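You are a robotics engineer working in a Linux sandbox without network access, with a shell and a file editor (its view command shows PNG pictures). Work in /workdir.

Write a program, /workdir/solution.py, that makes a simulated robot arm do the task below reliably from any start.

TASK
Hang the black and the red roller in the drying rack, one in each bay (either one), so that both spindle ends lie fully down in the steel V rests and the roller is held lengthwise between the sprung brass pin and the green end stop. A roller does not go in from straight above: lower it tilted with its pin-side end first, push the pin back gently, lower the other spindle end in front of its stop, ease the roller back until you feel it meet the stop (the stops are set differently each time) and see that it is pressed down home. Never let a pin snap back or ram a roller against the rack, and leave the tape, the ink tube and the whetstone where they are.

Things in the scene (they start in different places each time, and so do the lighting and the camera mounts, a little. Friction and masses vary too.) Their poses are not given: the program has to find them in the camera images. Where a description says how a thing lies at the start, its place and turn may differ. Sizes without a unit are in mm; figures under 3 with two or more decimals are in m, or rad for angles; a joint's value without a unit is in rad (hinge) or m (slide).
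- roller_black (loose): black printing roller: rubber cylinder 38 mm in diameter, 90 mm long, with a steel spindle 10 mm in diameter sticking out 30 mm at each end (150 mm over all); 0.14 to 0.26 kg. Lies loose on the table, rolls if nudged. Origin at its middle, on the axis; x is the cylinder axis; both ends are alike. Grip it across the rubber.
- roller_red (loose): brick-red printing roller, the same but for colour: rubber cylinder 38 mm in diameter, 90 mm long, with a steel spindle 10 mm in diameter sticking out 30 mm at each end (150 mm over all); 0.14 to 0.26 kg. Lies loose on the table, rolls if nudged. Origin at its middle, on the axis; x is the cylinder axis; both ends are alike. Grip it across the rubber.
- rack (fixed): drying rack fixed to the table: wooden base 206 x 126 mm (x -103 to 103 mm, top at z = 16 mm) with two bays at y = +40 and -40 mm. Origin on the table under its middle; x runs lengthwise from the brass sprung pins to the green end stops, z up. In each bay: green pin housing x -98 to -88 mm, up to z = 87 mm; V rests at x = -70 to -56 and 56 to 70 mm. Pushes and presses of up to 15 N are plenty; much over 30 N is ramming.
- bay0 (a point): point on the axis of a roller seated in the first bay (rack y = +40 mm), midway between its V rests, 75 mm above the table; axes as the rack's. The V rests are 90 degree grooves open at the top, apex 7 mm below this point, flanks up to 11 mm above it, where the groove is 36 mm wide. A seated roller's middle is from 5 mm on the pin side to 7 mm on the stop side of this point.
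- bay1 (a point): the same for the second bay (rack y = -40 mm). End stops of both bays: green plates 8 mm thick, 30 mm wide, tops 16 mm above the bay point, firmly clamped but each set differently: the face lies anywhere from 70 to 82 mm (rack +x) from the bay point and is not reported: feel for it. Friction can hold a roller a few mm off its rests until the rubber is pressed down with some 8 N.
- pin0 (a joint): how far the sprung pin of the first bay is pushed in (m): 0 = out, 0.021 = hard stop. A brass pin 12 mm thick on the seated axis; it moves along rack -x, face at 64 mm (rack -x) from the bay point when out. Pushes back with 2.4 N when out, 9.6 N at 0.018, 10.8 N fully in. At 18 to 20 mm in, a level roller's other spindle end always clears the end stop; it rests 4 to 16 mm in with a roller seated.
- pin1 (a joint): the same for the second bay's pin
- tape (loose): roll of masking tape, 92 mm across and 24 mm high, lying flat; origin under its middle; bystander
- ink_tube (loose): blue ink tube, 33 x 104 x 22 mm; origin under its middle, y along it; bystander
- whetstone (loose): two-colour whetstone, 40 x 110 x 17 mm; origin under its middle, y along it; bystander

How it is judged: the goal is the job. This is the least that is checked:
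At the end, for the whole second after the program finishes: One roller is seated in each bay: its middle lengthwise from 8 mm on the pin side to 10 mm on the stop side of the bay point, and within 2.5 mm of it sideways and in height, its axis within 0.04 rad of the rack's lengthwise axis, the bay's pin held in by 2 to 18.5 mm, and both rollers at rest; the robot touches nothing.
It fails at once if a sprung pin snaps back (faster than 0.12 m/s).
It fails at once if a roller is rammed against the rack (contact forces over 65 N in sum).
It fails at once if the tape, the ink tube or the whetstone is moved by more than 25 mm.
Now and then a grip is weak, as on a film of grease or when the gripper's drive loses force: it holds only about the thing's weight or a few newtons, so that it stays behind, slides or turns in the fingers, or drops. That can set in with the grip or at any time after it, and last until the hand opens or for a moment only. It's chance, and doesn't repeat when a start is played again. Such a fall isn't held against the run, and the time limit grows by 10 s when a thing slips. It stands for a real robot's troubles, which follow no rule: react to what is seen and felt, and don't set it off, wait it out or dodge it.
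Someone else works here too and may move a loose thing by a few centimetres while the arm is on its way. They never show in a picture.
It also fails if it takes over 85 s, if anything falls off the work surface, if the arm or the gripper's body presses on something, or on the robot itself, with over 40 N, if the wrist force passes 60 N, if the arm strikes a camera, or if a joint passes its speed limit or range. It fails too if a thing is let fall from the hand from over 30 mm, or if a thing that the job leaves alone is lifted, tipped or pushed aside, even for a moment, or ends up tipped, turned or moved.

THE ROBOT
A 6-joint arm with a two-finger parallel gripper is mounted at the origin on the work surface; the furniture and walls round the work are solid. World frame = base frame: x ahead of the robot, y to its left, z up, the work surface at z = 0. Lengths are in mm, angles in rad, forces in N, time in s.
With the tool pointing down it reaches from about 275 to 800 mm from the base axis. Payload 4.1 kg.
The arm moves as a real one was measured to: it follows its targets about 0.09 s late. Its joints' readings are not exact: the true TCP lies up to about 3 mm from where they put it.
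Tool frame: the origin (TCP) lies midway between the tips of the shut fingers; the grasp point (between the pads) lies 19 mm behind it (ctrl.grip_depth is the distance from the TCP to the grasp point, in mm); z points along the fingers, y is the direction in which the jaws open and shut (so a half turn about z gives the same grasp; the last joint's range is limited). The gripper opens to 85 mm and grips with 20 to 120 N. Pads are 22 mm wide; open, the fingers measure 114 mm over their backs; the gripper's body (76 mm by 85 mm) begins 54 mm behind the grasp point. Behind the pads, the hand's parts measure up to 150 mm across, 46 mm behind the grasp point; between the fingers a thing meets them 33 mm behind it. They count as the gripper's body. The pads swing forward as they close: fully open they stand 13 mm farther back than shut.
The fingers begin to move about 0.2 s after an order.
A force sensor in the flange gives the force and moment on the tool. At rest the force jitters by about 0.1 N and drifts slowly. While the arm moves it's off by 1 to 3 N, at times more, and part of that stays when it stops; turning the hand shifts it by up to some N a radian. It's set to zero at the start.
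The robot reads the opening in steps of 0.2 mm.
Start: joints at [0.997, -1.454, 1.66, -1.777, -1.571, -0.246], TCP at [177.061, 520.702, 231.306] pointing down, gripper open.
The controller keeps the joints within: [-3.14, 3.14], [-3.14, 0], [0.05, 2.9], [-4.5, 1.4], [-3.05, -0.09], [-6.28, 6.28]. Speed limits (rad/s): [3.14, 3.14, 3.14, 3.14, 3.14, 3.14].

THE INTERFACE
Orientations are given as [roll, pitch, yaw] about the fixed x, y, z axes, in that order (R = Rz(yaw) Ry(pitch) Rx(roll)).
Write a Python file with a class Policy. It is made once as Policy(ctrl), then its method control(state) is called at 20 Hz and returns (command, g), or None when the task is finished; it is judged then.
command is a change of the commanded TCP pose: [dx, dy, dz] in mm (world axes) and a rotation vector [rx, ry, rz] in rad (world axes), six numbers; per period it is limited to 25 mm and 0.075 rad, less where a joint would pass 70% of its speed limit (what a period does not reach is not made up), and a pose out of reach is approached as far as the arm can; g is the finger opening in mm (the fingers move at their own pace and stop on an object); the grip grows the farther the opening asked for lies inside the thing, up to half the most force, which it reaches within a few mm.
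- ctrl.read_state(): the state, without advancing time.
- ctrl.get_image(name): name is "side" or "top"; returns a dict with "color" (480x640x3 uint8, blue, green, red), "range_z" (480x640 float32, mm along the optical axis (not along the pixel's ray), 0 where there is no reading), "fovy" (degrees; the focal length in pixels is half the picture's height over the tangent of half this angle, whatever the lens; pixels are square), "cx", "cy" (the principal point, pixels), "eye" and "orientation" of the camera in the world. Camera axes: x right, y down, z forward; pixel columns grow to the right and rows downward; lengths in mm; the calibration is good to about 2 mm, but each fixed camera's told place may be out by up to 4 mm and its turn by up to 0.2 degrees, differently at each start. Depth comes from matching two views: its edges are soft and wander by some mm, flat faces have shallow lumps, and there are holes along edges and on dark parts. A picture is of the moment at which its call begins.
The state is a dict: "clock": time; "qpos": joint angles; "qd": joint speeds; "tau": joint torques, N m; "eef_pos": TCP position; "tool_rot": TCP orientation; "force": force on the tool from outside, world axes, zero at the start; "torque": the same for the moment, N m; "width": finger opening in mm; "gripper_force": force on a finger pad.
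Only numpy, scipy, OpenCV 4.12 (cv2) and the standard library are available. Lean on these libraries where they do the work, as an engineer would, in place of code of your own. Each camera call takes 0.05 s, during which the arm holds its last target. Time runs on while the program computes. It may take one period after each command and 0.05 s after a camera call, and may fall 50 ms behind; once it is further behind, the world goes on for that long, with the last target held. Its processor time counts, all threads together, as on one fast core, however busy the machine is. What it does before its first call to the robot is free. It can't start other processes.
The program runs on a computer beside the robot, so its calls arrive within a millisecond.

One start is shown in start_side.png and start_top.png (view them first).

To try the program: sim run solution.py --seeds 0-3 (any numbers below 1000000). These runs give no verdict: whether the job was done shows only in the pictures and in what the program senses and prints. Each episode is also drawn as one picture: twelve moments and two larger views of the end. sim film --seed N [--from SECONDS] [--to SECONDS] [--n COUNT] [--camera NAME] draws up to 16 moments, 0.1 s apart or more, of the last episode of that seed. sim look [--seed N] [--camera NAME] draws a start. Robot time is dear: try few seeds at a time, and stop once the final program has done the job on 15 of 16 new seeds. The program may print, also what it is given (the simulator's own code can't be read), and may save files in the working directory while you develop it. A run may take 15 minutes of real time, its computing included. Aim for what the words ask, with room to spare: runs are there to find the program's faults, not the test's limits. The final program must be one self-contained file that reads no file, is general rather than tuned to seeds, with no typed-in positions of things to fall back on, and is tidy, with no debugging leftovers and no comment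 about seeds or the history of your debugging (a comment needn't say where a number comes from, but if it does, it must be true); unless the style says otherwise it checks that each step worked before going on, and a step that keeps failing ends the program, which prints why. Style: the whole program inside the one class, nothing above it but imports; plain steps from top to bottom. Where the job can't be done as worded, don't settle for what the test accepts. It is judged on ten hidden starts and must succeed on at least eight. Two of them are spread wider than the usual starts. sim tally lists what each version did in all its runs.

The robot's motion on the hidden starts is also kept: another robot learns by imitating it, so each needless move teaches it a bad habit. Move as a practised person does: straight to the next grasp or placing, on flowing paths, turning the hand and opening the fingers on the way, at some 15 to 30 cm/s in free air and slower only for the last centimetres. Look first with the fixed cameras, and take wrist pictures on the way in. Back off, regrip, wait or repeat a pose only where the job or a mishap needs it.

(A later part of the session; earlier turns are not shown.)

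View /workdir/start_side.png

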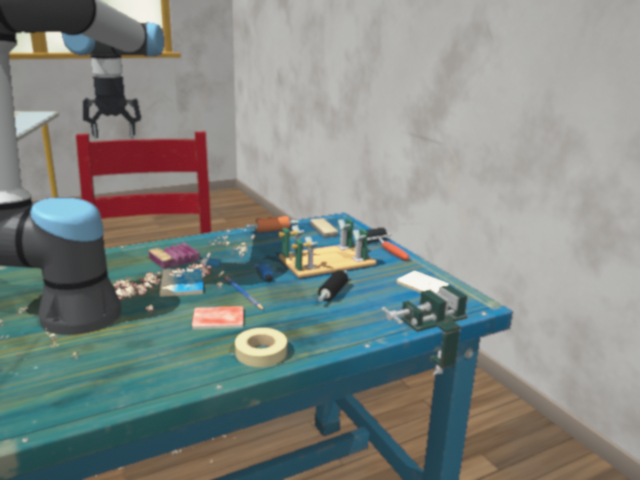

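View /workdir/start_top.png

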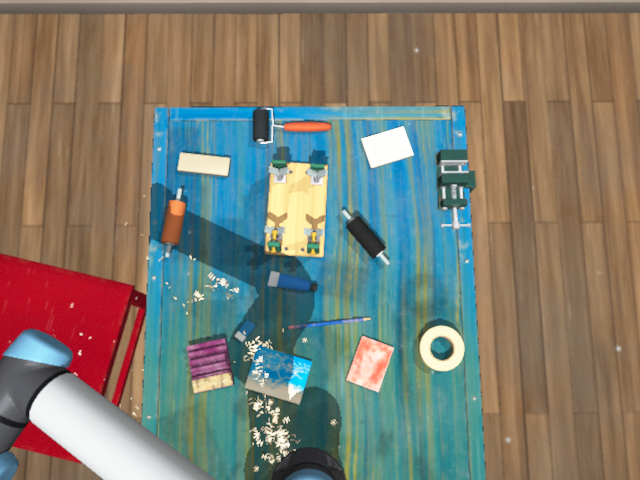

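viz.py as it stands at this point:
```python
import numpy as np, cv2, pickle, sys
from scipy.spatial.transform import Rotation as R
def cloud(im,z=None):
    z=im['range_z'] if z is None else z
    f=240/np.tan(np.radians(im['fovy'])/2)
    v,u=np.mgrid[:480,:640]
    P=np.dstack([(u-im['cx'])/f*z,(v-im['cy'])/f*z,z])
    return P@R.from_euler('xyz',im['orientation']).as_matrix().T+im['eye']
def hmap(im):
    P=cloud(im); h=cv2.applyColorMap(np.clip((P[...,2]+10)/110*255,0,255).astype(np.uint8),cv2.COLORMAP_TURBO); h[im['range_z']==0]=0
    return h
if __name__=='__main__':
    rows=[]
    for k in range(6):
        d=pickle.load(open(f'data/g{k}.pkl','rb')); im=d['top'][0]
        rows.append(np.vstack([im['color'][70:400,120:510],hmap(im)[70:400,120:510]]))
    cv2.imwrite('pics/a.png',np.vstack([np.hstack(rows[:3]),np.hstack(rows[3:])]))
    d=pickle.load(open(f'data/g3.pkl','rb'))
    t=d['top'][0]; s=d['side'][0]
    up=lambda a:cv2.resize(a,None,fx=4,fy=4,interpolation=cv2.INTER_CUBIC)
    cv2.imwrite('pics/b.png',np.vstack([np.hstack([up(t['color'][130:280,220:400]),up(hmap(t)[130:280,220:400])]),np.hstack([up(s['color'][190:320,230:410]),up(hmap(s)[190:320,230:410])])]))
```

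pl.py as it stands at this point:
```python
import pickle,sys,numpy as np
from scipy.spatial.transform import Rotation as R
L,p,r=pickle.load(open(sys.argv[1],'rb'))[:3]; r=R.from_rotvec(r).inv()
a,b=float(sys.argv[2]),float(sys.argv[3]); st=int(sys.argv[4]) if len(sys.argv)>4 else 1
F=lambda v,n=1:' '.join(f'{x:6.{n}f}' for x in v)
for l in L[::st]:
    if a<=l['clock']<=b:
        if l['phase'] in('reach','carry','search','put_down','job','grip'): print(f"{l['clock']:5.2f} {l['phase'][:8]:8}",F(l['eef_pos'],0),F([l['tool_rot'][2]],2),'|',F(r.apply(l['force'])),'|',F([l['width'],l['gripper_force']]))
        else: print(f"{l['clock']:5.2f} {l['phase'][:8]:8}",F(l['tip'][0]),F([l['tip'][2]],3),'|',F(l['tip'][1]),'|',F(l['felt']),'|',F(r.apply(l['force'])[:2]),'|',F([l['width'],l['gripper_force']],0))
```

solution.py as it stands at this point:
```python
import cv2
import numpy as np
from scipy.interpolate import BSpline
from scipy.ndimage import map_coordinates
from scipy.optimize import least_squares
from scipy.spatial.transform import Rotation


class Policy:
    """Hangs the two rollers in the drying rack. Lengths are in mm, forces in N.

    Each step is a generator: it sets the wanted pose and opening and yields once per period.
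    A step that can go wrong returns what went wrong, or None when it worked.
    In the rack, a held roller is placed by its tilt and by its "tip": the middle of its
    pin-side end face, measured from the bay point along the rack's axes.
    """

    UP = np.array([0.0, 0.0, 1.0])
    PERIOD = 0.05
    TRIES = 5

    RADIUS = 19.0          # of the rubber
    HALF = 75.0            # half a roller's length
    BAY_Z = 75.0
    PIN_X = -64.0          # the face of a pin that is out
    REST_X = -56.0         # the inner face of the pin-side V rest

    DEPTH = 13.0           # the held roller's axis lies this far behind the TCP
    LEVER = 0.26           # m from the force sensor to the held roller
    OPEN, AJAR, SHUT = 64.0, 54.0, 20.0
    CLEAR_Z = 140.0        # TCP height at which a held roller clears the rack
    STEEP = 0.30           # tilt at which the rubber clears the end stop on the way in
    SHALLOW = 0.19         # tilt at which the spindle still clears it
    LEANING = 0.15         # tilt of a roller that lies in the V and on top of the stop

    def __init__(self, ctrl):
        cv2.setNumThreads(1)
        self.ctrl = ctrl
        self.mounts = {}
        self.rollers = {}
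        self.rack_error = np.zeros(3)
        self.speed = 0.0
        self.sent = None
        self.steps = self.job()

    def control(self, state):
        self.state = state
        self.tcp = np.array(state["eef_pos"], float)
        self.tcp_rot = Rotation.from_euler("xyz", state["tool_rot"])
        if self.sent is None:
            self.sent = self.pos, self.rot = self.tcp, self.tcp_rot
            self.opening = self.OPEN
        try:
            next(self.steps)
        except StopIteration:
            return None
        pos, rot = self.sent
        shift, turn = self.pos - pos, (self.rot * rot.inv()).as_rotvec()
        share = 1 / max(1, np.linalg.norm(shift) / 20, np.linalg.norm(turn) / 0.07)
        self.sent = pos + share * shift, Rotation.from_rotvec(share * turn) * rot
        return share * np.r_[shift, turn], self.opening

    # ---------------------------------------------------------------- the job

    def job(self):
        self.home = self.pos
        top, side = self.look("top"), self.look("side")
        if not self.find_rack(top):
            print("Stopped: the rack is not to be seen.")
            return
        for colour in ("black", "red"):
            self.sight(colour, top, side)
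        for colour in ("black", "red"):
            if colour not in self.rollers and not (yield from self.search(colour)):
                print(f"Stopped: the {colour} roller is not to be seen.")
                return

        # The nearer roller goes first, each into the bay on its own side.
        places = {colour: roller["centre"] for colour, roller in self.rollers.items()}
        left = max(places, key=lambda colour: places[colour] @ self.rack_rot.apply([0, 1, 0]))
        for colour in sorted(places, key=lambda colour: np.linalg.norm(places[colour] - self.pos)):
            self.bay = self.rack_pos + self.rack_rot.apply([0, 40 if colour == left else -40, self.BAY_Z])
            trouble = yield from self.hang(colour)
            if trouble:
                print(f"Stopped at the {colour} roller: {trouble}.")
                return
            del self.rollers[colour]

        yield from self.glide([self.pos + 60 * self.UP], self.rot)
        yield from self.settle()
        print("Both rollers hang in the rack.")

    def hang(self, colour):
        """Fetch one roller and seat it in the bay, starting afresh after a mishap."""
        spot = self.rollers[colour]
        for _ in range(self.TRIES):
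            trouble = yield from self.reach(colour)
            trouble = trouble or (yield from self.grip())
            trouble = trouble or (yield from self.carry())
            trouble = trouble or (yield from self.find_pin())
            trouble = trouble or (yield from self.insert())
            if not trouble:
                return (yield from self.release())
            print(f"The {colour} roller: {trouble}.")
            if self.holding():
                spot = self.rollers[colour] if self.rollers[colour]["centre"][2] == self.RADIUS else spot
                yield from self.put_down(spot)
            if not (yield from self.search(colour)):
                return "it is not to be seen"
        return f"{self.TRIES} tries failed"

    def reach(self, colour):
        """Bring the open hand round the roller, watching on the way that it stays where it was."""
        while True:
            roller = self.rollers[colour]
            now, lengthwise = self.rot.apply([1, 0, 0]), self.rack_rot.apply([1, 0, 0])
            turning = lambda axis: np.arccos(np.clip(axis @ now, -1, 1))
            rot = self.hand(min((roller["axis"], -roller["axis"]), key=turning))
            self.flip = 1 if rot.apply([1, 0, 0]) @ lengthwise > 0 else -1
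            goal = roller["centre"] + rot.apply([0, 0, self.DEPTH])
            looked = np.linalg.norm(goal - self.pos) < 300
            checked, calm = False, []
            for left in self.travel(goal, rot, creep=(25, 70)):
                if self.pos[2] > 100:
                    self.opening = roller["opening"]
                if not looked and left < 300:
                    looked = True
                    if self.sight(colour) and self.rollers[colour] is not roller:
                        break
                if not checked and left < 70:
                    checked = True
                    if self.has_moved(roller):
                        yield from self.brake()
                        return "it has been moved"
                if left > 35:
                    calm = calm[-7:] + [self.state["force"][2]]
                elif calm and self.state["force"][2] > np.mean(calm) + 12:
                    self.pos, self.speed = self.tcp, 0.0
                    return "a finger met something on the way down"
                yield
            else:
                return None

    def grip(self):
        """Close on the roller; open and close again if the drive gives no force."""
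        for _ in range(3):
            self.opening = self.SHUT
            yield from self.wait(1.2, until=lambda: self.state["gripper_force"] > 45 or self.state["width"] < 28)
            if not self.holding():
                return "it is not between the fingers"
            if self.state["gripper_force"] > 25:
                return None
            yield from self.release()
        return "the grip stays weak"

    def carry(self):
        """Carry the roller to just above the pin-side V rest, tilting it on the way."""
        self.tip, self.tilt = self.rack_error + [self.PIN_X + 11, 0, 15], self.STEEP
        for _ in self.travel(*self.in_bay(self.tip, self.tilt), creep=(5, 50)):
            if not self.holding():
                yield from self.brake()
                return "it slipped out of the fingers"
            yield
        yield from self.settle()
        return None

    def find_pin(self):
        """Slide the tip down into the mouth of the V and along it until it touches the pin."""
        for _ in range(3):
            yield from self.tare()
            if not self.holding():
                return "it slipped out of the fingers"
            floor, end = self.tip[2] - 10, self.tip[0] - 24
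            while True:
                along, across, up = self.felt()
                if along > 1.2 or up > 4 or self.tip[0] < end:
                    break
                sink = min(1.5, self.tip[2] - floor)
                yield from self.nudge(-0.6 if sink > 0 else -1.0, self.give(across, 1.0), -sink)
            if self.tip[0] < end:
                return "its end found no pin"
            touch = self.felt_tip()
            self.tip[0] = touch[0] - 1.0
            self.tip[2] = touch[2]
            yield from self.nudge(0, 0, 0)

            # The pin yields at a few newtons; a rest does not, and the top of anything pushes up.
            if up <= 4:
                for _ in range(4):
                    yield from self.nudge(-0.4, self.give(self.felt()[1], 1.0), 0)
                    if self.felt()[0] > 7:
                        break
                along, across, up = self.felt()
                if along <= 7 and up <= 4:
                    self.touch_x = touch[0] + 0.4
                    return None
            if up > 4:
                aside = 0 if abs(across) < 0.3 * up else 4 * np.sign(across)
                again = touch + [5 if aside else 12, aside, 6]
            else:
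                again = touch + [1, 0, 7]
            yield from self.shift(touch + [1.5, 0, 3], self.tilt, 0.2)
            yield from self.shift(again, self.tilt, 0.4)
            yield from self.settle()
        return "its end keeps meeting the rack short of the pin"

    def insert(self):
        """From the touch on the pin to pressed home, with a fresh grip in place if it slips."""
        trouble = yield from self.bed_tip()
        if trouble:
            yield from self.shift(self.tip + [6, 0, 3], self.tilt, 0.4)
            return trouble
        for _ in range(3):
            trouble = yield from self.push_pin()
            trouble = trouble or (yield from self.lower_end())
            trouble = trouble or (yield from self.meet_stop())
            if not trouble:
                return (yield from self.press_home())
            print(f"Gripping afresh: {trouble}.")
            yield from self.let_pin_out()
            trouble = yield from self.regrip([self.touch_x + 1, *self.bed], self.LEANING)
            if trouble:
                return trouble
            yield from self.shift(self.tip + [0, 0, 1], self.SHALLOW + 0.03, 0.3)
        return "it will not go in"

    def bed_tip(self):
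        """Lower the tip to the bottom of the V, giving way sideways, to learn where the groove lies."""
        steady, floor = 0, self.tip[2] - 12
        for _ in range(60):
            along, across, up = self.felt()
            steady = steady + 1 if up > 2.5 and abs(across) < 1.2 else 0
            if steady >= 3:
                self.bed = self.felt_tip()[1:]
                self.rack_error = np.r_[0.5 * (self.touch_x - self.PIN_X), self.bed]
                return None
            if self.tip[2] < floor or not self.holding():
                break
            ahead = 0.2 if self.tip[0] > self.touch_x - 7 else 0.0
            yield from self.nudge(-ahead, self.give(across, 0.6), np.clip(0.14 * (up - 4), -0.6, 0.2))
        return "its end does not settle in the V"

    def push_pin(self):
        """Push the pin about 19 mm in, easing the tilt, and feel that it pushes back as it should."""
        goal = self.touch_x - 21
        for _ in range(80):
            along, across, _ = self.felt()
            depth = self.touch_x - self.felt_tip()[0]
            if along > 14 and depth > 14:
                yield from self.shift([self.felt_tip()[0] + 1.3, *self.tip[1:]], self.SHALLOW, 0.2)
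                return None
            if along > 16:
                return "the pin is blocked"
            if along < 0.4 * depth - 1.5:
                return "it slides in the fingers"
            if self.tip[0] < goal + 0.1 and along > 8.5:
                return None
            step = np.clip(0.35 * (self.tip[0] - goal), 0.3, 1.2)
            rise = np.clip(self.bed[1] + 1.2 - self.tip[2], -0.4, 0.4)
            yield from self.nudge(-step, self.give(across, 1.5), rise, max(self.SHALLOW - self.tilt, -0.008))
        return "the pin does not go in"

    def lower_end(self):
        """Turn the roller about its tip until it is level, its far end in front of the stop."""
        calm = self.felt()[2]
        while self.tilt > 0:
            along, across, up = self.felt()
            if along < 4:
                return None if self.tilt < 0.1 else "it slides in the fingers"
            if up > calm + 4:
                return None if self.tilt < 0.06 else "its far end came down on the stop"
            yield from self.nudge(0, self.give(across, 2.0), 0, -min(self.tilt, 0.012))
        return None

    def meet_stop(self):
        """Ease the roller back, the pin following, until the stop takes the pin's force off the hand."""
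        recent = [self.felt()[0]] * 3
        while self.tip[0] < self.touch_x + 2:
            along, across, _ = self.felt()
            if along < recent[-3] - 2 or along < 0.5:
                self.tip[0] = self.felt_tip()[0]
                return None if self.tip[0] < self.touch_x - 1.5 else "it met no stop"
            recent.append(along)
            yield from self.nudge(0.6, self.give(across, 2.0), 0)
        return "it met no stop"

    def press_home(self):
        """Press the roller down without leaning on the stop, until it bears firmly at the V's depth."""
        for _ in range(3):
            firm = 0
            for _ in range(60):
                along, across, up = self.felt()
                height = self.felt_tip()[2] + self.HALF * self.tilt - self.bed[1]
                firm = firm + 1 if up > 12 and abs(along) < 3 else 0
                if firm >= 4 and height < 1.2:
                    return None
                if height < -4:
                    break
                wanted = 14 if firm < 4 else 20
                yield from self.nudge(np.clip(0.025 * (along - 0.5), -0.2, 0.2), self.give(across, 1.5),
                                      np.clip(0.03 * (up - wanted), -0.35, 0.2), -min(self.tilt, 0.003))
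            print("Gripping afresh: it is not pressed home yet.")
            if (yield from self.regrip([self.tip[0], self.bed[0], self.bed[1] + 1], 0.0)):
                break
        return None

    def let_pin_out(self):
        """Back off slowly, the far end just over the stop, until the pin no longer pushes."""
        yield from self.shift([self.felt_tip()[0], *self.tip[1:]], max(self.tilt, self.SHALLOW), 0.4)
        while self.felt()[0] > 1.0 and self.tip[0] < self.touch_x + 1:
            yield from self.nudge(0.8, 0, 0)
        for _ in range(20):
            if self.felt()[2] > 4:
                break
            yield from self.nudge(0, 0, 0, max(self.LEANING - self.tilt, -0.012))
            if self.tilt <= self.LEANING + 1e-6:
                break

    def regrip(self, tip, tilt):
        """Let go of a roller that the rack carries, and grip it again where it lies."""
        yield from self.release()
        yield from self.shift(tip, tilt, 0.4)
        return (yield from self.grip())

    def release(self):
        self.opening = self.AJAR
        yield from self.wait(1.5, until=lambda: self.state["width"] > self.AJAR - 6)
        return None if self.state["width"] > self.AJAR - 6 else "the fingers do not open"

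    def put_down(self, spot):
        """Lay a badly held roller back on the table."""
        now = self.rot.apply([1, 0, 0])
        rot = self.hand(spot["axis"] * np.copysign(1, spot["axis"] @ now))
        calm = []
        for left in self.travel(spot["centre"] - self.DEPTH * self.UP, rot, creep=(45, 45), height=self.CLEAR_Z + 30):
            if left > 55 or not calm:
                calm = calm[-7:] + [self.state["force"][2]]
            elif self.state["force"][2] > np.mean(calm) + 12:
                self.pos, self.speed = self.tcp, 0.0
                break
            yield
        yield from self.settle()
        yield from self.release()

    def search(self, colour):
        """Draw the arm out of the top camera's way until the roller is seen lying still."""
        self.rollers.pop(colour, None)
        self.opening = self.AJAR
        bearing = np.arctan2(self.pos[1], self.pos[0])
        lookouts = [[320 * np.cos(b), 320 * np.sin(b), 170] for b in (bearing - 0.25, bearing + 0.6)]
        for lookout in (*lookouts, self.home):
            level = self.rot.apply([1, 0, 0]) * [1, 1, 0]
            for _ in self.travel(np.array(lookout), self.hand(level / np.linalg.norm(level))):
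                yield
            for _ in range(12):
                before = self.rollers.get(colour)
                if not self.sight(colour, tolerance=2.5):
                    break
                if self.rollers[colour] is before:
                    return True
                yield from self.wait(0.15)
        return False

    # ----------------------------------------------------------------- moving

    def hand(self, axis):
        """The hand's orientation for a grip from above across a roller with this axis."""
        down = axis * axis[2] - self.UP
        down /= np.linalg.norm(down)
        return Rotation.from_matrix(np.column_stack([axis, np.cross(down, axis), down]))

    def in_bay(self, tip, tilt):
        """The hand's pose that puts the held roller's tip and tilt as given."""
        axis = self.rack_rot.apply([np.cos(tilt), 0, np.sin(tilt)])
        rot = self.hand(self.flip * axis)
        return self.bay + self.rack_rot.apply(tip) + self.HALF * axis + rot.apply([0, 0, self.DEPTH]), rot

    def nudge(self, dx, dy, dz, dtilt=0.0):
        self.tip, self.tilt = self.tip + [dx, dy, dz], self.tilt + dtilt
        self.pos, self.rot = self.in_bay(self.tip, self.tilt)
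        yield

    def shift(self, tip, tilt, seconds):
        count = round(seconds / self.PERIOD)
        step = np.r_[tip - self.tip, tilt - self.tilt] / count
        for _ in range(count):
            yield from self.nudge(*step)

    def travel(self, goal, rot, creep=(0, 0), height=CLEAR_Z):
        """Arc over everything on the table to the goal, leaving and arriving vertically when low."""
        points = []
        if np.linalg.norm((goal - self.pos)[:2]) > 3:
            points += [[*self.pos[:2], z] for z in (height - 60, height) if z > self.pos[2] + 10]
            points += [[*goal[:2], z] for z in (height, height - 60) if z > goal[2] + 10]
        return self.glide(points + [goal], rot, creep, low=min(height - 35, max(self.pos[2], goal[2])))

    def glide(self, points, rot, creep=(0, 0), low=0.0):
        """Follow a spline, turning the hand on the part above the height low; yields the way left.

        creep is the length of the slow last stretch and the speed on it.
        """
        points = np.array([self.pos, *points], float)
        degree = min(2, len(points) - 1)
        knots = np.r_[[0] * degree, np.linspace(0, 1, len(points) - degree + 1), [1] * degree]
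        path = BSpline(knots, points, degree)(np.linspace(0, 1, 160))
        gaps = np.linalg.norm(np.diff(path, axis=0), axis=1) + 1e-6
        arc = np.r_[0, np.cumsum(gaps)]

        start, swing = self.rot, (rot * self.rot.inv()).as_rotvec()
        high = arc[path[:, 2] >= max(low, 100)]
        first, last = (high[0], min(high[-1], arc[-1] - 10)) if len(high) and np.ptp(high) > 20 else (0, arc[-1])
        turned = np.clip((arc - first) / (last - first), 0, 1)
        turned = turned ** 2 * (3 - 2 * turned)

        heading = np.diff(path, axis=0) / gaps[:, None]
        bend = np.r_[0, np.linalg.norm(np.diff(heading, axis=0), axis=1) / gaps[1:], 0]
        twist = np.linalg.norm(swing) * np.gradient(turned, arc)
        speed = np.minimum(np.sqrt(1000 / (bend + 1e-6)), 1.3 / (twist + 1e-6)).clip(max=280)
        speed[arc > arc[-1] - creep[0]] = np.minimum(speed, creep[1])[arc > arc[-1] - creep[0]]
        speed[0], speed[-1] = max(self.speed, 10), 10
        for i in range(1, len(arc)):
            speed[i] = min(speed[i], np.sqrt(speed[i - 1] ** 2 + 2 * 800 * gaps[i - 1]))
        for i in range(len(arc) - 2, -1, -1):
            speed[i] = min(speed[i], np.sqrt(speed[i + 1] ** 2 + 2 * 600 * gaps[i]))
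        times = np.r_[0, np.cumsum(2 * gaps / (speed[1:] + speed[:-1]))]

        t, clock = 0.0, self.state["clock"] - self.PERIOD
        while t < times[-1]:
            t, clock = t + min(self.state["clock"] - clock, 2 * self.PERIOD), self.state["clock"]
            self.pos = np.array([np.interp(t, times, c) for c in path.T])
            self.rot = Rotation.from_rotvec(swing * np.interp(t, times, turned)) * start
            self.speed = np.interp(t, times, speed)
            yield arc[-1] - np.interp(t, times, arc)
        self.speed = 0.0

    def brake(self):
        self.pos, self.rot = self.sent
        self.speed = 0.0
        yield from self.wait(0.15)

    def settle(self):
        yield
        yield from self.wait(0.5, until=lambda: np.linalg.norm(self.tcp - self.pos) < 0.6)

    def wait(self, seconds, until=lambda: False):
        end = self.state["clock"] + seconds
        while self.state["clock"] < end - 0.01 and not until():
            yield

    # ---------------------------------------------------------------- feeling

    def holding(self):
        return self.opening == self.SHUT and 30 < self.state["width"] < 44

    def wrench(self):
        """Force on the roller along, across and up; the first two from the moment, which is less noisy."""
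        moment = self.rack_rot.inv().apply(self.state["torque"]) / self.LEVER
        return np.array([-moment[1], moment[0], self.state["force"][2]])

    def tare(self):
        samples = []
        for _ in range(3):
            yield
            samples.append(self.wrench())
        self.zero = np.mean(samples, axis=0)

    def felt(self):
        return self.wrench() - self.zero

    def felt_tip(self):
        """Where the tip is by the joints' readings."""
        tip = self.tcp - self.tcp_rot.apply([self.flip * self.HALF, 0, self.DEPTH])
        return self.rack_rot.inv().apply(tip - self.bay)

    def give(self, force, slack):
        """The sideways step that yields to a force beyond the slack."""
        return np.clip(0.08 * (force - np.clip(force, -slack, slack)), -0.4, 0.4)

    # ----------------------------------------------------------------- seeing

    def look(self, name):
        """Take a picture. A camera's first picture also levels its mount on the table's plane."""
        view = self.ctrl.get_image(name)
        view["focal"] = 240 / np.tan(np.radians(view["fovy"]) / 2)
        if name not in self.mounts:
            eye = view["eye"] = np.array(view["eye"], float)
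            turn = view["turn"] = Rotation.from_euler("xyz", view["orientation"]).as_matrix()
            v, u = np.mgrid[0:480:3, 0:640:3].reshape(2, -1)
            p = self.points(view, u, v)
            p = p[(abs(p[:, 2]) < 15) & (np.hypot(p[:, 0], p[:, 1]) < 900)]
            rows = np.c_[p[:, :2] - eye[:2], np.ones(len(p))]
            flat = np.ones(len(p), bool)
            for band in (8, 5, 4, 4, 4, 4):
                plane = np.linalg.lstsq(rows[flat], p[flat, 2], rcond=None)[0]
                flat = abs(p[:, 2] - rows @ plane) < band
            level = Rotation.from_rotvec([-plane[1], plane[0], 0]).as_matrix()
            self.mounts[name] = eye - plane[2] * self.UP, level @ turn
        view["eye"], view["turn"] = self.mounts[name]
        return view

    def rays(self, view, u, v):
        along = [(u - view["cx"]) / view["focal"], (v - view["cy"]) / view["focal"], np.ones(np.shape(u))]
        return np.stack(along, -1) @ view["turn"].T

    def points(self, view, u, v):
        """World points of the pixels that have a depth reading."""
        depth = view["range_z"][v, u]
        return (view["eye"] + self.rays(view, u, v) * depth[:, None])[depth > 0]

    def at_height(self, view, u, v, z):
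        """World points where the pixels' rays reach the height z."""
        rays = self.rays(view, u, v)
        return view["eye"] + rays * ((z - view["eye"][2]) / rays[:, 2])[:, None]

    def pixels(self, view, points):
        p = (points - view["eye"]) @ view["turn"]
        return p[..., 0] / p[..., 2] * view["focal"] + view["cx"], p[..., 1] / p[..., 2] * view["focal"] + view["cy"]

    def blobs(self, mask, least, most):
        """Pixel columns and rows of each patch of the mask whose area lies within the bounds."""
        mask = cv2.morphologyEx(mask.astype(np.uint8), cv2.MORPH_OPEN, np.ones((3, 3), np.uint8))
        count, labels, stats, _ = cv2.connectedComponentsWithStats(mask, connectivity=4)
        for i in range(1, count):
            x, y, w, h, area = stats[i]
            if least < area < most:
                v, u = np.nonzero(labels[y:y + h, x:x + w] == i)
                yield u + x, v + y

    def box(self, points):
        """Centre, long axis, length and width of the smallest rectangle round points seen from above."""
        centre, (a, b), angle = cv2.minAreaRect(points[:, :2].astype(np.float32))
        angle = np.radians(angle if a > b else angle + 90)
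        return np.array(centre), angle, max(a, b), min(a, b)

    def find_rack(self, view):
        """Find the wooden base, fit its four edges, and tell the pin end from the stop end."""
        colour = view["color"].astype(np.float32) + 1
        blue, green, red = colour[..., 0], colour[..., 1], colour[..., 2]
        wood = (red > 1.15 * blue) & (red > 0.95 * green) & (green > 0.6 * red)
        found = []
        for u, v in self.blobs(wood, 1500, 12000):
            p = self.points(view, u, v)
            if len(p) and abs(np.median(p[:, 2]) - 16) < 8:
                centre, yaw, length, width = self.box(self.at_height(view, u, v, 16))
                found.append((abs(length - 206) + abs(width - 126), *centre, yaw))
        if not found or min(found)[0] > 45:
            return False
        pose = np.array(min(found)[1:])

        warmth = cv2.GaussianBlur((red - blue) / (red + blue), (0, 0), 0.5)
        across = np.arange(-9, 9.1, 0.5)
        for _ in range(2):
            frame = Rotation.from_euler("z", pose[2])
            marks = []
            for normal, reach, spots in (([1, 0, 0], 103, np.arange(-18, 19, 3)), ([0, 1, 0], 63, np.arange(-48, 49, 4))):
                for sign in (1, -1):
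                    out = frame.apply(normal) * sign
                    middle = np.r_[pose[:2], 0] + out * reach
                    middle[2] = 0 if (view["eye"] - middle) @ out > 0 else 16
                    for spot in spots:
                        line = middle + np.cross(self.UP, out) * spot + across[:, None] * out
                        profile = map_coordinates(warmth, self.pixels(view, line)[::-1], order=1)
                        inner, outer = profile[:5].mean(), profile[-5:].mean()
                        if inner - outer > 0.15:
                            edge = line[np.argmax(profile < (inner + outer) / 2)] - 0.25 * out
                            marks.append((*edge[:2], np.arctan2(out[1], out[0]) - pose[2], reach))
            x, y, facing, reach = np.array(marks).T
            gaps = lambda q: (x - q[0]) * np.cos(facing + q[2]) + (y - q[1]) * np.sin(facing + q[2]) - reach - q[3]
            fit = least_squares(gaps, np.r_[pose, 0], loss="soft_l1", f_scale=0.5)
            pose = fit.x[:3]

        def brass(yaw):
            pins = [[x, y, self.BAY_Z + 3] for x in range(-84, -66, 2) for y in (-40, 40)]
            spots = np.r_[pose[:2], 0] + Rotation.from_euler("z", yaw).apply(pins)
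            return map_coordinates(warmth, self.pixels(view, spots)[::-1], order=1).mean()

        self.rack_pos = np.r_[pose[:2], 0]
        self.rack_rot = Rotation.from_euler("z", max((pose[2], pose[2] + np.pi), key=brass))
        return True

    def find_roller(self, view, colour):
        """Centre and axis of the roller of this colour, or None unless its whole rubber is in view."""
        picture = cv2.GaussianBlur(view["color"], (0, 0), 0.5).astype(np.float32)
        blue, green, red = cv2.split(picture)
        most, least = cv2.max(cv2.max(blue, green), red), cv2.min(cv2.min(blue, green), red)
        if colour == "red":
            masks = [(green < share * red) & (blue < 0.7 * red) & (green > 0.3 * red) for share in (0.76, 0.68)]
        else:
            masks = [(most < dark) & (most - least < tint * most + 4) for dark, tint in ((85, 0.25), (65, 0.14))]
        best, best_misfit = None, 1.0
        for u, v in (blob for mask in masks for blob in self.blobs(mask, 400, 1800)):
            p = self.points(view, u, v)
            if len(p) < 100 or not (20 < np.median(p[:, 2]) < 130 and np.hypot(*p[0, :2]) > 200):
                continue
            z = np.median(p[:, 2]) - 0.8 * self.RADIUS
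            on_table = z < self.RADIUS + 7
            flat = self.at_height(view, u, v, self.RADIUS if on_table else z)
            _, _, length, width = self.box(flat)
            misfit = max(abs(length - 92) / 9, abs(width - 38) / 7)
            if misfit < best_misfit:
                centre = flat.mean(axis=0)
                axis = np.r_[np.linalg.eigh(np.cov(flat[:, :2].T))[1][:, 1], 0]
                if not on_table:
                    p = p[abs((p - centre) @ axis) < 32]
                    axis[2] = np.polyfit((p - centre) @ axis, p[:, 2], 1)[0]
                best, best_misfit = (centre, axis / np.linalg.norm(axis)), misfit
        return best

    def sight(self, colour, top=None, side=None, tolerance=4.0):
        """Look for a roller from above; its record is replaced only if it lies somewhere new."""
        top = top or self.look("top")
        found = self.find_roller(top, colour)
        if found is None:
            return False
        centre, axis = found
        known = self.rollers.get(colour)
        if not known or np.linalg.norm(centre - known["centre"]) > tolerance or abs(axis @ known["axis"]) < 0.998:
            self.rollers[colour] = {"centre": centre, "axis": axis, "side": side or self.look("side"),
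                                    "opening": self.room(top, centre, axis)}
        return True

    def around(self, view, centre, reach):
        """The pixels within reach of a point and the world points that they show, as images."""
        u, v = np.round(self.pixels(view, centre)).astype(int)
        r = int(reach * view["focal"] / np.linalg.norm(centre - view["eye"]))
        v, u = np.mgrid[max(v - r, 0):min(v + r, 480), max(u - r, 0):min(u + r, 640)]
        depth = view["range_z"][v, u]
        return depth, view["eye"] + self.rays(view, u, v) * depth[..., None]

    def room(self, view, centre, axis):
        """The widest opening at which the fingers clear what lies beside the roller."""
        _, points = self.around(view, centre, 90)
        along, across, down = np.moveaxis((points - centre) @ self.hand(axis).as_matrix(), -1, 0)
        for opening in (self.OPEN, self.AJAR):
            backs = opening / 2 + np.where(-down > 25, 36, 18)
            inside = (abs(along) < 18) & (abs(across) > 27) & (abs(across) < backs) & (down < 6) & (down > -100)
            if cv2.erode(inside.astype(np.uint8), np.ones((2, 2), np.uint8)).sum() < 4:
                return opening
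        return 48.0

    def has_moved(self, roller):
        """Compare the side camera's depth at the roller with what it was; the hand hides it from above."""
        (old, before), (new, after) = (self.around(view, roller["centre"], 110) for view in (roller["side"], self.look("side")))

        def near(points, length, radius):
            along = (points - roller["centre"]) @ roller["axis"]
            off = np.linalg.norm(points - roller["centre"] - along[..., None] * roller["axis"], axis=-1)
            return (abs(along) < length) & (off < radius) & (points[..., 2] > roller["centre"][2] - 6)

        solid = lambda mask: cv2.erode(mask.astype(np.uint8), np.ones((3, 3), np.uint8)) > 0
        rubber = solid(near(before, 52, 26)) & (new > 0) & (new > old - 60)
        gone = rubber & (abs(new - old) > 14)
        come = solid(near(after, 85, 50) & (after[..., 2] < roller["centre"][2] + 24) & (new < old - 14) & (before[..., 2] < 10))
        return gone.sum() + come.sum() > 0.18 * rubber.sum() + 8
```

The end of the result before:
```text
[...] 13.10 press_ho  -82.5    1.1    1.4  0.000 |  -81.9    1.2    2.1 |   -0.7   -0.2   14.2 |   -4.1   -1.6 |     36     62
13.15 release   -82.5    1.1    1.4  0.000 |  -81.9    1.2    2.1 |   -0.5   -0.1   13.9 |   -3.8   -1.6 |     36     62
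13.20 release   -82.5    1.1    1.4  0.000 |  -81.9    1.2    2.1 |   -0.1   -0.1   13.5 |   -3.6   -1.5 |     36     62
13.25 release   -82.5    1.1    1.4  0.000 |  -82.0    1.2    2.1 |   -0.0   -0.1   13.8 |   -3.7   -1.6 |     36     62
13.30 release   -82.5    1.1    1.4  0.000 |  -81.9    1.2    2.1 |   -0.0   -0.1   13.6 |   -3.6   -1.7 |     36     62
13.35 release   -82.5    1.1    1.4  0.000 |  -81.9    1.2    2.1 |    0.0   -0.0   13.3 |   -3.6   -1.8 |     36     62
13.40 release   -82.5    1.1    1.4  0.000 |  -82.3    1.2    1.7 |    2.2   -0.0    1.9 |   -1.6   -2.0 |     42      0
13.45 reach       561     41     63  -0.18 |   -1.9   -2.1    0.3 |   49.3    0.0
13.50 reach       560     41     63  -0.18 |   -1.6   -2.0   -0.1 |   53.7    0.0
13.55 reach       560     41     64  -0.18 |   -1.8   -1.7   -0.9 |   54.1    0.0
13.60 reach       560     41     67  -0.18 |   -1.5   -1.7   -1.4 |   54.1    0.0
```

```bash
cd /workdir; python3 pl.py logs/L560_-0.pkl 13.8 19 3; cat > ts.py <<'E'
from viz import *
import solution,time
from scipy.optimize import least_squares
np.set_printoptions(precision=1,suppress=True,linewidth=170)
class C:
    def __init__(s,d): s.d=d; s.k=0
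    def get_image(s,n): return dict(s.d[n][s.k])
def fit(p,view,col,c0,yaw0):
    b,g,r=cv2.split(view['color'].astype('f4')); most=np.maximum(np.maximum(b,g),r); least=np.minimum(np.minimum(b,g),r)
    m=((g<.76*r)&(b<.7*r)&(g>.3*r)) if col=='red' else ((most<85)&(most-least<.2*most+4))
    v,u=np.nonzero(m&(view['range_z']>0)); P=p.points(view,u,v)
    P=P[(np.hypot(*(P-c0)[:,:2].T)<100)&(P[:,2]<44)&(P[:,2]>8)]
    def res(q):
        d=P-[q[0],q[1],19]; a=d@[np.cos(q[2]),np.sin(q[2]),0]; s=d@[-np.sin(q[2]),np.cos(q[2]),0]
        A=abs(a)-45; Rr=np.hypot(s,d[:,2])-19
        return np.hypot(np.maximum(A,0),np.maximum(Rr,0))+np.minimum(np.maximum(A,Rr),0)
    f=least_squares(res,[*P.mean(0)[:2],yaw0],loss='soft_l1',f_scale=2,x_scale=[1,1,.03])
    q=f.x; a=(P[:,:2]-q[:2])@[np.cos(q[2]),np.sin(q[2])]
    return q,len(P),np.median(abs(f.fun)),np.percentile(a,[2,98])
for k in range(6):
    d=pickle.load(open(f'data/g{k}.pkl','rb'))
    c=C(d); p=solution.Policy(c); v=p.look('top')
    for col in('black','red'):
        c.k=0; p.sight(col); r=p.rollers[col]; ax=r['axis']; yaw=np.arctan2(ax[1],ax[0])
        for c.k in (0,1):
            q,n,e,ex=fit(p,p.look('side'),col,r['centre']+[15,15,0],yaw+.2); dd=q[:2]-r['centre'][:2]
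            print(k,col,r['centre'][:2],'ax/lat/yaw',np.array([dd@ax[:2],dd@[-ax[1],ax[0]],np.degrees(q[2]-yaw)]),n,round(e,1),ex)
E
python3 ts.py
```

```text
13.85 reach       561     41    103  -0.18 |   -0.9   -1.9    0.3 |   54.1    0.0
14.00 reach       557     35    122  -0.15 |   -1.4   -0.5   -0.1 |   63.8    0.0
14.15 reach       543     10    135  -0.03 |    0.1   -1.0    0.7 |   63.9    0.0
14.30 reach       526    -20    139   0.16 |   -0.3    0.2    0.6 |   63.9    0.0
14.45 reach       511    -46    140   0.35 |   -0.5   -1.1   -0.0 |   63.9    0.0
14.60 reach       496    -72    139   0.55 |   -0.5   -0.2    0.6 |   63.9    0.0
14.75 reach       480   -102    136   0.74 |    0.2   -0.5    0.9 |   63.9    0.0
14.90 reach       464   -129    127   0.88 |   -0.5   -1.6    0.2 |   63.9    0.0
15.05 reach       458   -140    111   0.92 |   -0.3   -0.7    1.4 |   63.9    0.0
15.25 search      457   -140     88   0.93 |    0.1   -0.5   -0.6 |   63.9    0.0
15.40 search      457   -141     91   0.93 |    0.9   -0.6   -0.3 |   63.9    0.0
15.55 search      449   -142    108   0.93 |    1.1    0.1    0.0 |   54.2    0.0
15.70 search      421   -146    129   0.93 |    0.8   -0.5    1.2 |   54.1    0.0
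15.85 search      382   -151    145   0.93 |   -0.0   -0.1    1.1 |   54.1    0.0
16.00 search      342   -157    157   0.93 |   -0.3   -1.8    0.3 |   54.1    0.0
16.15 search      307   -162    164   0.93 |   -0.6   -1.4   -0.4 |   54.1    0.0
16.30 search      284   -165    168   0.93 |   -0.3   -0.3    0.4 |   54.1    0.0
16.55 reach       273   -167    170   0.93 |    0.8   -0.5    0.0 |   54.1    0.0
16.75 reach       280   -166    169   0.93 |   -1.5   -1.8    0.4 |   54.1    0.0
16.90 reach       306   -164    165   0.93 |   -1.6   -1.8    2.3 |   63.8    0.0
17.05 reach       344   -161    158   0.93 |   -0.2   -0.4    0.6 |   63.9    0.0
17.20 reach       385   -157    150   0.93 |   -0.9   -0.8   -0.4 |   63.9    0.0
17.35 reach       425   -154    139   0.93 |   -0.2    0.6    0.0 |   63.9    0.0
17.50 reach       457   -151    127   0.93 |    1.2   -0.8   -0.3 |   63.9    0.0
17.65 reach       472   -150    112   0.93 |    0.9   -0.5    0.9 |   63.9    0.0
17.85 reach       474   -149     85   0.93 |   -0.3   -0.6    2.4 |   63.9    0.0
18.00 reach       474   -150     51   0.93 |   -0.1   -0.8   -2.1 |   63.9    0.0
18.15 reach       473   -149     31   0.93 |    0.2   -0.5   -0.6 |   63.9    0.0
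18.30 reach       474   -150     20   0.93 |   -0.4   -0.1    0.5 |   63.9    0.0
18.45 reach       474   -150     10   0.93 |   -0.1   -0.5   -0.1 |   63.9    0.0
18.60 grip        474   -150      6   0.93 |   -0.2   -0.3   -0.7 |   63.9    0.0
18.75 grip        474   -150      6   0.93 |   -0.1   -0.8   -0.3 |   58.1    0.0
18.90 carry       474   -150      6   0.93 |   -9.7    2.7   21.9 |   36.4   58.5
0 black [ 457.1 -140.6] ax/lat/yaw [-3.2  4.8  4.3] 366 1.6 [-48.2  46.1]
0 black [ 457.1 -140.6] ax/lat/yaw [-3.7  4.   6.4] 359 1.7 [-47.2  49.1]
0 red [435.6 222.2] ax/lat/yaw [5.9 1.1 2.5] 318 1.6 [-37.4  47.6]
0 red [435.6 222.2] ax/lat/yaw [5.8 1.2 1. ] 321 1.8 [-37.5  47. ]
1 black [ 475.4 -157.4] ax/lat/yaw [ 3.5 -4.4 -0.6] 372 1.0 [-46.9  38.7]
1 black [ 475.4 -157.4] ax/lat/yaw [ 2.6 -2.5  1. ] 386 1.1 [-47.6  43. ]
1 red [457.3 163. ] ax/lat/yaw [ 2.1 -5.6  0.5] 216 1.4 [-48.   53.2]
1 red [457.3 163. ] ax/lat/yaw [ 2.  -5.5  2.2] 226 1.0 [-49.   50.6]
2 black [ 456.4 -200.4] ax/lat/yaw [ 1.7 -6.2 -3.3] 407 1.1 [-47.2  35.6]
2 black [ 456.4 -200.4] ax/lat/yaw [ 2.1 -5.3 -2.1] 409 1.2 [-47.2  34.3]
2 red [472.8 265.5] ax/lat/yaw [-4.9 -2.6 -2.6] 298 2.1 [-46.3  41.3]
2 red [472.8 265.5] ax/lat/yaw [-5.6 -4.5 -4.6] 265 2.0 [-47.4  41.1]
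3 black [ 493.1 -106.4] ax/lat/yaw [ 0.5 -3.2  0. ] 279 1.5 [-48.1  45.8]
3 black [ 493.1 -106.4] ax/lat/yaw [ 1.2 -3.1 -2.3] 280 1.3 [-49.2  48.6]
3 red [505.9 220.9] ax/lat/yaw [-0.9 -2.7 -1.7] 220 2.1 [-38.5  49.8]
3 red [505.9 220.9] ax/lat/yaw [ 2.3 -2.  -2.8] 238 1.8 [-34.7  48.3]
4 black [426.3 196.4] ax/lat/yaw [-16.6   5.8  -0.9] 173 2.2 [-31.2  42.9]
4 black [426.3 196.4] ax/lat/yaw [-0.8  4.7  3.1] 175 2.6 [-48.4  25.4]
4 red [ 476.6 -198.9] ax/lat/yaw [ 3.1 -1.4 -4.1] 409 1.3 [-41.8  44.7]
4 red [ 476.6 -198.9] ax/lat/yaw [ 0.4  9.5 29.1] 399 5.8 [-29.9  42.7]
5 black [ 435.3 -300.7] ax/lat/yaw [-6.8 -2.3  0.3] 464 1.4 [-37.3  41.2]
5 black [ 435.3 -300.7] ax/lat/yaw [ 1.9 -2.6  2.6] 465 0.9 [-47.5  34. ]
5 red [522.2 133.9] ax/lat/yaw [ 14.2 -29.7  85.4] 256 3.0 [11.4 64.2]
5 red [522.2 133.9] ax/lat/yaw [ -1.4   1.4 -12. ] 265 2.4 [-34.5  45.1]
```

```bash
cd /workdir; cat > ed.py <<'E'
s=open('solution.py').read()
a=s.index('    def find_pin(self'); b=s.index('    def release(self')
s=s[:a]+'''    def insert(self):
        """Work the roller in between pin and stop; if it slips, lean it on the rack and grip it afresh."""
        for _ in range(3):
            trouble = yield from self.find_pin()
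            if trouble:
                yield from self.shift(self.tip + [4, 0, 8], self.STEEP, 0.4)
                return trouble
            trouble = yield from self.bed_tip(self.touch_x + 2.5)
            trouble = trouble or (yield from self.push_pin())
            trouble = trouble or (yield from self.lower_end())
            trouble = trouble or (yield from self.meet_stop())
            if not trouble:
                self.expected = np.clip([0.5 * (self.touch_x - self.PIN_X), *self.bed], -4, 4)
                return None
            print(f"Gripping afresh: {trouble}.")
            yield from self.let_pin_out()
            trouble = yield from self.regrip([self.touch_x + 2, *self.bed], self.LEANING)
            if trouble:
                return trouble
            yield from self.shift(np.array([self.touch_x + 6, self.bed[0], self.bed[1] + 5]), self.STEEP, 0.6)
            yield from self.settle()
        return "it will not go in"

    def find_pin(self):
        """Slide the tip down into the mouth of the V and along it until it touches the pin."""
        yield from self.tare()
        for _ in range(3):
            while self.lean()[0] < 1.2 and self.felt()[2] < 4:
                if not self.holding():
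                    return "it slipped out of the fingers"
                if self.tip[0] < self.expected[0] + self.PIN_X - 13:
                    return "its end found no pin"
                sink = np.clip(self.tip[2] - self.bed[1] - 4, 0, 1.5)
                yield from self.nudge(-0.6 if sink > 0 else -1.0, 0, -sink)
            touch = self.felt_tip()

            # The pin yields at a few newtons and level with the tip; a V rest does neither.
            yield from self.shift(touch - [1.5, 0, 0], self.tilt, 0.05)
            yield from self.wait(0.1)
            along, across = self.lean()
            if along < 5 and abs(across) < 1.5 and self.felt()[2] < 3:
                self.touch_x = touch[0] + 0.4
                return None
            if self.felt()[2] < 0.6 * along:
                yield from self.shift(touch + [1.5, 0, 0], self.tilt, 0.1)
                yield from self.shift(touch + [1.5, 0, 7], self.tilt, 0.25)
                yield from self.shift(touch + [-4, 0, 7], self.tilt, 0.25)
            trouble = yield from self.bed_tip(self.tip[0])
            if trouble:
                return trouble
            yield from self.shift(self.tip + [0, 0, 4], self.tilt, 0.2)
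            yield from self.settle()
        return "its end keeps meeting the rack short of the pin"

    def bed_tip(self, x):
        """Lower the tip at x to the bottom of the V, giving way sideways, to learn where the groove lies."""
        steady = 0
        for _ in range(80):
            across, up = self.lean()[1], self.felt()[2]
            steady = steady + 1 if up > 3 and abs(across) < 0.12 * up and abs(x - self.tip[0]) < 0.1 else 0
            if steady >= 3:
                self.bed = self.felt_tip()[1:]
                return None
            if self.tip[2] < self.bed[1] - 6 or not self.holding():
                break
            yield from self.nudge(np.clip(x - self.tip[0], -1.3, 1.3), self.give(across, 0.25),
                                  np.clip(0.11 * (up - 5), -0.55, 0.3))
        return "its end does not settle in the V"

    def push_pin(self):
        """Push the pin about 19 mm in, easing the tilt, and feel that it pushes back as it should."""
        goal, before = self.touch_x - 20.6, 0.0
        for _ in range(80):
            along = self.felt()[0]
            depth = self.touch_x - self.felt_tip()[0]
            if along > 14 and depth > 14:
                yield from self.shift(np.r_[self.felt_tip()[0] + 1.0, self.tip[1:]], self.SHALLOW, 0.2)
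                return None
            if along > 16:
                return "the pin is blocked"
            if depth > 6 and max(along, before) < 0.4 * depth - 1.2:
                return "it slides in the fingers"
            if self.tip[0] < goal + 0.1 and along + before > 2 * 9:
                return None
            before = along
            rise = np.clip(self.bed[1] + 0.8 - self.tip[2], -0.8, 0.8)
            yield from self.nudge(-np.clip(0.4 * (self.tip[0] - goal), 0.3, 1.2), self.give(self.lean()[1], 1.5),
                                  rise, np.clip(self.SHALLOW - self.tilt, -0.007, 0))
        return "the pin does not go in"

    def lower_end(self):
        """Turn the roller about its tip until it is level, its far end in front of the stop."""
        calm = self.felt()[2]
        while self.tilt > 0:
            along, _, up = self.felt()
            if up > calm + 4:
                self.tilt = self.felt_tilt() + 0.005
                return None if self.tilt < 0.07 else "its far end came down on the stop"
            if along < 4:
                return None if self.tilt < 0.07 else "it slides in the fingers"
            drop = min(self.tilt, np.clip(0.25 * self.tilt, 0.005, 0.012))
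            yield from self.nudge(0, self.give(self.lean()[1], 2.0), 0, -drop)
        return None

    def meet_stop(self):
        """Ease the roller back, the pin following, until the stop takes the pin's force off the hand."""
        recent = [self.lean()[0]] * 2
        while self.tip[0] < self.touch_x:
            along, across = self.lean()
            if along < recent[-2] - 2.5 and self.felt()[0] < 5 or self.felt()[0] < 1:
                self.tip[0] = self.felt_tip()[0] - 0.3
                return None
            recent.append(along)
            yield from self.nudge(0.6, self.give(across, 1.5), 0)
        return "it met no stop"

    def press_home(self):
        """Press the roller down without leaning on the stop, until it sinks no farther."""
        for _ in range(3):
            heights = []
            for _ in range(60):
                along, _, up = self.felt()
                height = self.felt_tip()[2] + self.HALF * self.felt_tilt() - self.bed[1]
                heights = heights + [height] if up > 13 and abs(along) < 4 else []
                if len(heights) >= 5 and heights[-5] - height < 0.15:
                    return None
                if height < -4 or not self.holding():
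                    break
                yield from self.nudge(np.clip(0.02 * (along - 1), -0.2, 0.2), self.give(self.lean()[1], 1.5),
                                      np.clip(0.025 * (up - 15.5), -0.3, 0.2))
            print("Gripping afresh: it gives way under the press.")
            if (yield from self.regrip([self.tip[0], self.bed[0], self.bed[1] + 1], 0.0)):
                break
        yield from self.release()
        return "it could not be pressed home"

    def let_pin_out(self):
        """Back off slowly until the pin no longer pushes, and lean the far end on the rack."""
        if self.tip[0] < self.touch_x:
            yield from self.shift(self.tip, max(self.tilt, self.SHALLOW + 0.02), 0.3)
        recent = [self.lean()[0]] * 2
        while self.tip[0] < self.touch_x + 2 and self.lean()[0] > recent[-2] - 1.5:
            recent.append(self.lean()[0])
            yield from self.nudge(0.7, 0, 0)
        yield from self.shift(np.r_[self.felt_tip()[0] + 1, self.bed[0], self.bed[1] + 1], self.tilt, 0.2)
        while self.tilt > self.LEANING and self.felt()[2] < 5:
            yield from self.nudge(0, 0, 0, -0.01)

    def regrip(self, tip, tilt):
        """Let go of a roller that the rack carries, and grip it again where it lies."""
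        yield from self.release()
        yield from self.shift(tip, tilt, 0.4)
        return (yield from self.grip())

'''+s[b:]
s=s.replace('''            trouble = trouble or (yield from self.find_pin())
            trouble = trouble or (yield from self.insert())
            if not trouble:
                return (yield from self.release())
''','''            trouble = trouble or (yield from self.insert())
            if not trouble:
                trouble = yield from self.press_home()
                return trouble or (yield from self.release())
''')
s=s.replace("self.rack_error = np.zeros(3)","self.expected = np.zeros(3)")
s=s.replace("        self.tip, self.tilt = self.rack_error + [self.PIN_X + 11, 0, 15], self.STEEP\n","        self.tip, self.tilt = self.expected + [self.PIN_X + 11, 0, 15], self.STEEP\n        self.bed = self.expected[1:]\n")
s=s.replace("LEANING = 0.15         # tilt of a roller that lies in the V and on top of the stop","LEANING = 0.17         # tilt of a roller that lies on the rack with the pin out")
s=s.replace("    REST_X = -56.0         # the inner face of the pin-side V rest\n","")
a=s.index('    def wrench(self'); b=s.index('    def felt_tip')
s=s[:a]+'''    def wrench(self):
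        return self.rack_rot.inv().apply([self.state["force"], self.state["torque"]])

    def tare(self):
        samples = []
        for _ in range(3):
            yield
            samples.append(self.wrench())
        self.zero = np.mean(samples, axis=0)

    def felt(self):
        """The force on the roller along the rack, across it and up."""
        return (self.wrench() - self.zero)[0]

    def lean(self):
        """The force along and across, from the moment: far less noisy, but it drifts as the tilt changes."""
        moment = (self.wrench() - self.zero)[1] / self.LEVER
        return -moment[1], moment[0]

    def felt_tilt(self):
        return np.arcsin(self.tcp_rot.apply([self.flip, 0, 0])[2])

'''+s[b:]
s=s.replace("np.clip(0.08 * (force","np.clip(0.09 * (force")
open('solution.py','w').write(s)
w=open('wrap.txt').read()
w=w.replace("ft=s.felt() if hasattr(s,'zero') else np.zeros(3)","ft=np.r_[s.felt(),s.lean()] if hasattr(s,'zero') else np.zeros(5)")
open('wrap.txt','w').write(w)
p=open('pl.py').read().replace("F(r.apply(l['force'])[:2]),'|',","")
open('pl.py','w').write(p)
E
python3 ed.py; cat solution.py wrap.txt > dev.py; sim run dev.py --seeds 3-5
```

```text
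seed 3: ran (24.55 s)
  peaks (forces smoothed over 0.04 s; joint_speed as a share of its limit): {'wrist_N': 15.02, 'joint_speed': 0.55}; upsets: ['roller_black was moved 25 mm at 4.5 s']
  printed:
      t=9.8 touch -62.8 bed [ 0.  -1.4] tip [-82.1   0.1   0. ] felt [ 0.   1.  14.1  3.   1.2] pin 19.3
    The black roller: it has been moved.
      t=22.3 touch -60.2 bed [-0.7 -1.5] tip [-79.5  -0.7  -1.1] felt [-1.   2.  13.9  0.8  1.5] pin 19.3
    Both rollers hang in the rack.
    log 592_9 yaw 0.03
seed 4: ran (33.54 s, 0.09 s of it while the program computed)
  peaks (forces smoothed over 0.04 s; joint_speed as a share of its limit): {'wrist_N': 31.27, 'joint_speed': 0.64}
  printed:
      t=9.7 touch -61.9 bed [ 0.6 -2. ] tip [-80.8   0.8  -1.4] felt [-0.   1.1 14.4  1.4  1.4] pin 18.9
    Gripping afresh: its far end came down on the stop.
    Gripping afresh: it slides in the fingers.
      t=31.3 touch -55.1 bed [ 0.6 -4.9] tip [-67.4   0.7  -4.4] felt [-0.6  0.9 13.8  1.8  0.6] pin 12.3
    Both rollers hang in the rack.
    log 580_-8 yaw -0.2
seed 5: ran (20.95 s)
  peaks (forces smoothed over 0.04 s; joint_speed as a share of its limit): {'wrist_N': 12.96, 'joint_speed': 0.33}
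  printed:
      t=9.4 touch -61.9 bed [ 0.3 -1.3] tip [-81.1   0.5   0.1] felt [ 0.6  1.1 13.8  2.3  1.1] pin 19.1
      t=18.7 touch -61.8 bed [-0.1 -1.7] tip [-80.9  -0.1  -1.2] felt [-0.2  1.4 15.   0.6  1. ] pin 19.1
    Both rollers hang in the rack.
    log 548_1 yaw -0.1
seed 3 drawn, picture: /workdir/pics/film_13_3.png
seed 4 drawn, picture: /workdir/pics/film_13_4.png
seed 5 drawn, picture: /workdir/pics/film_13_5.png
3 run
```

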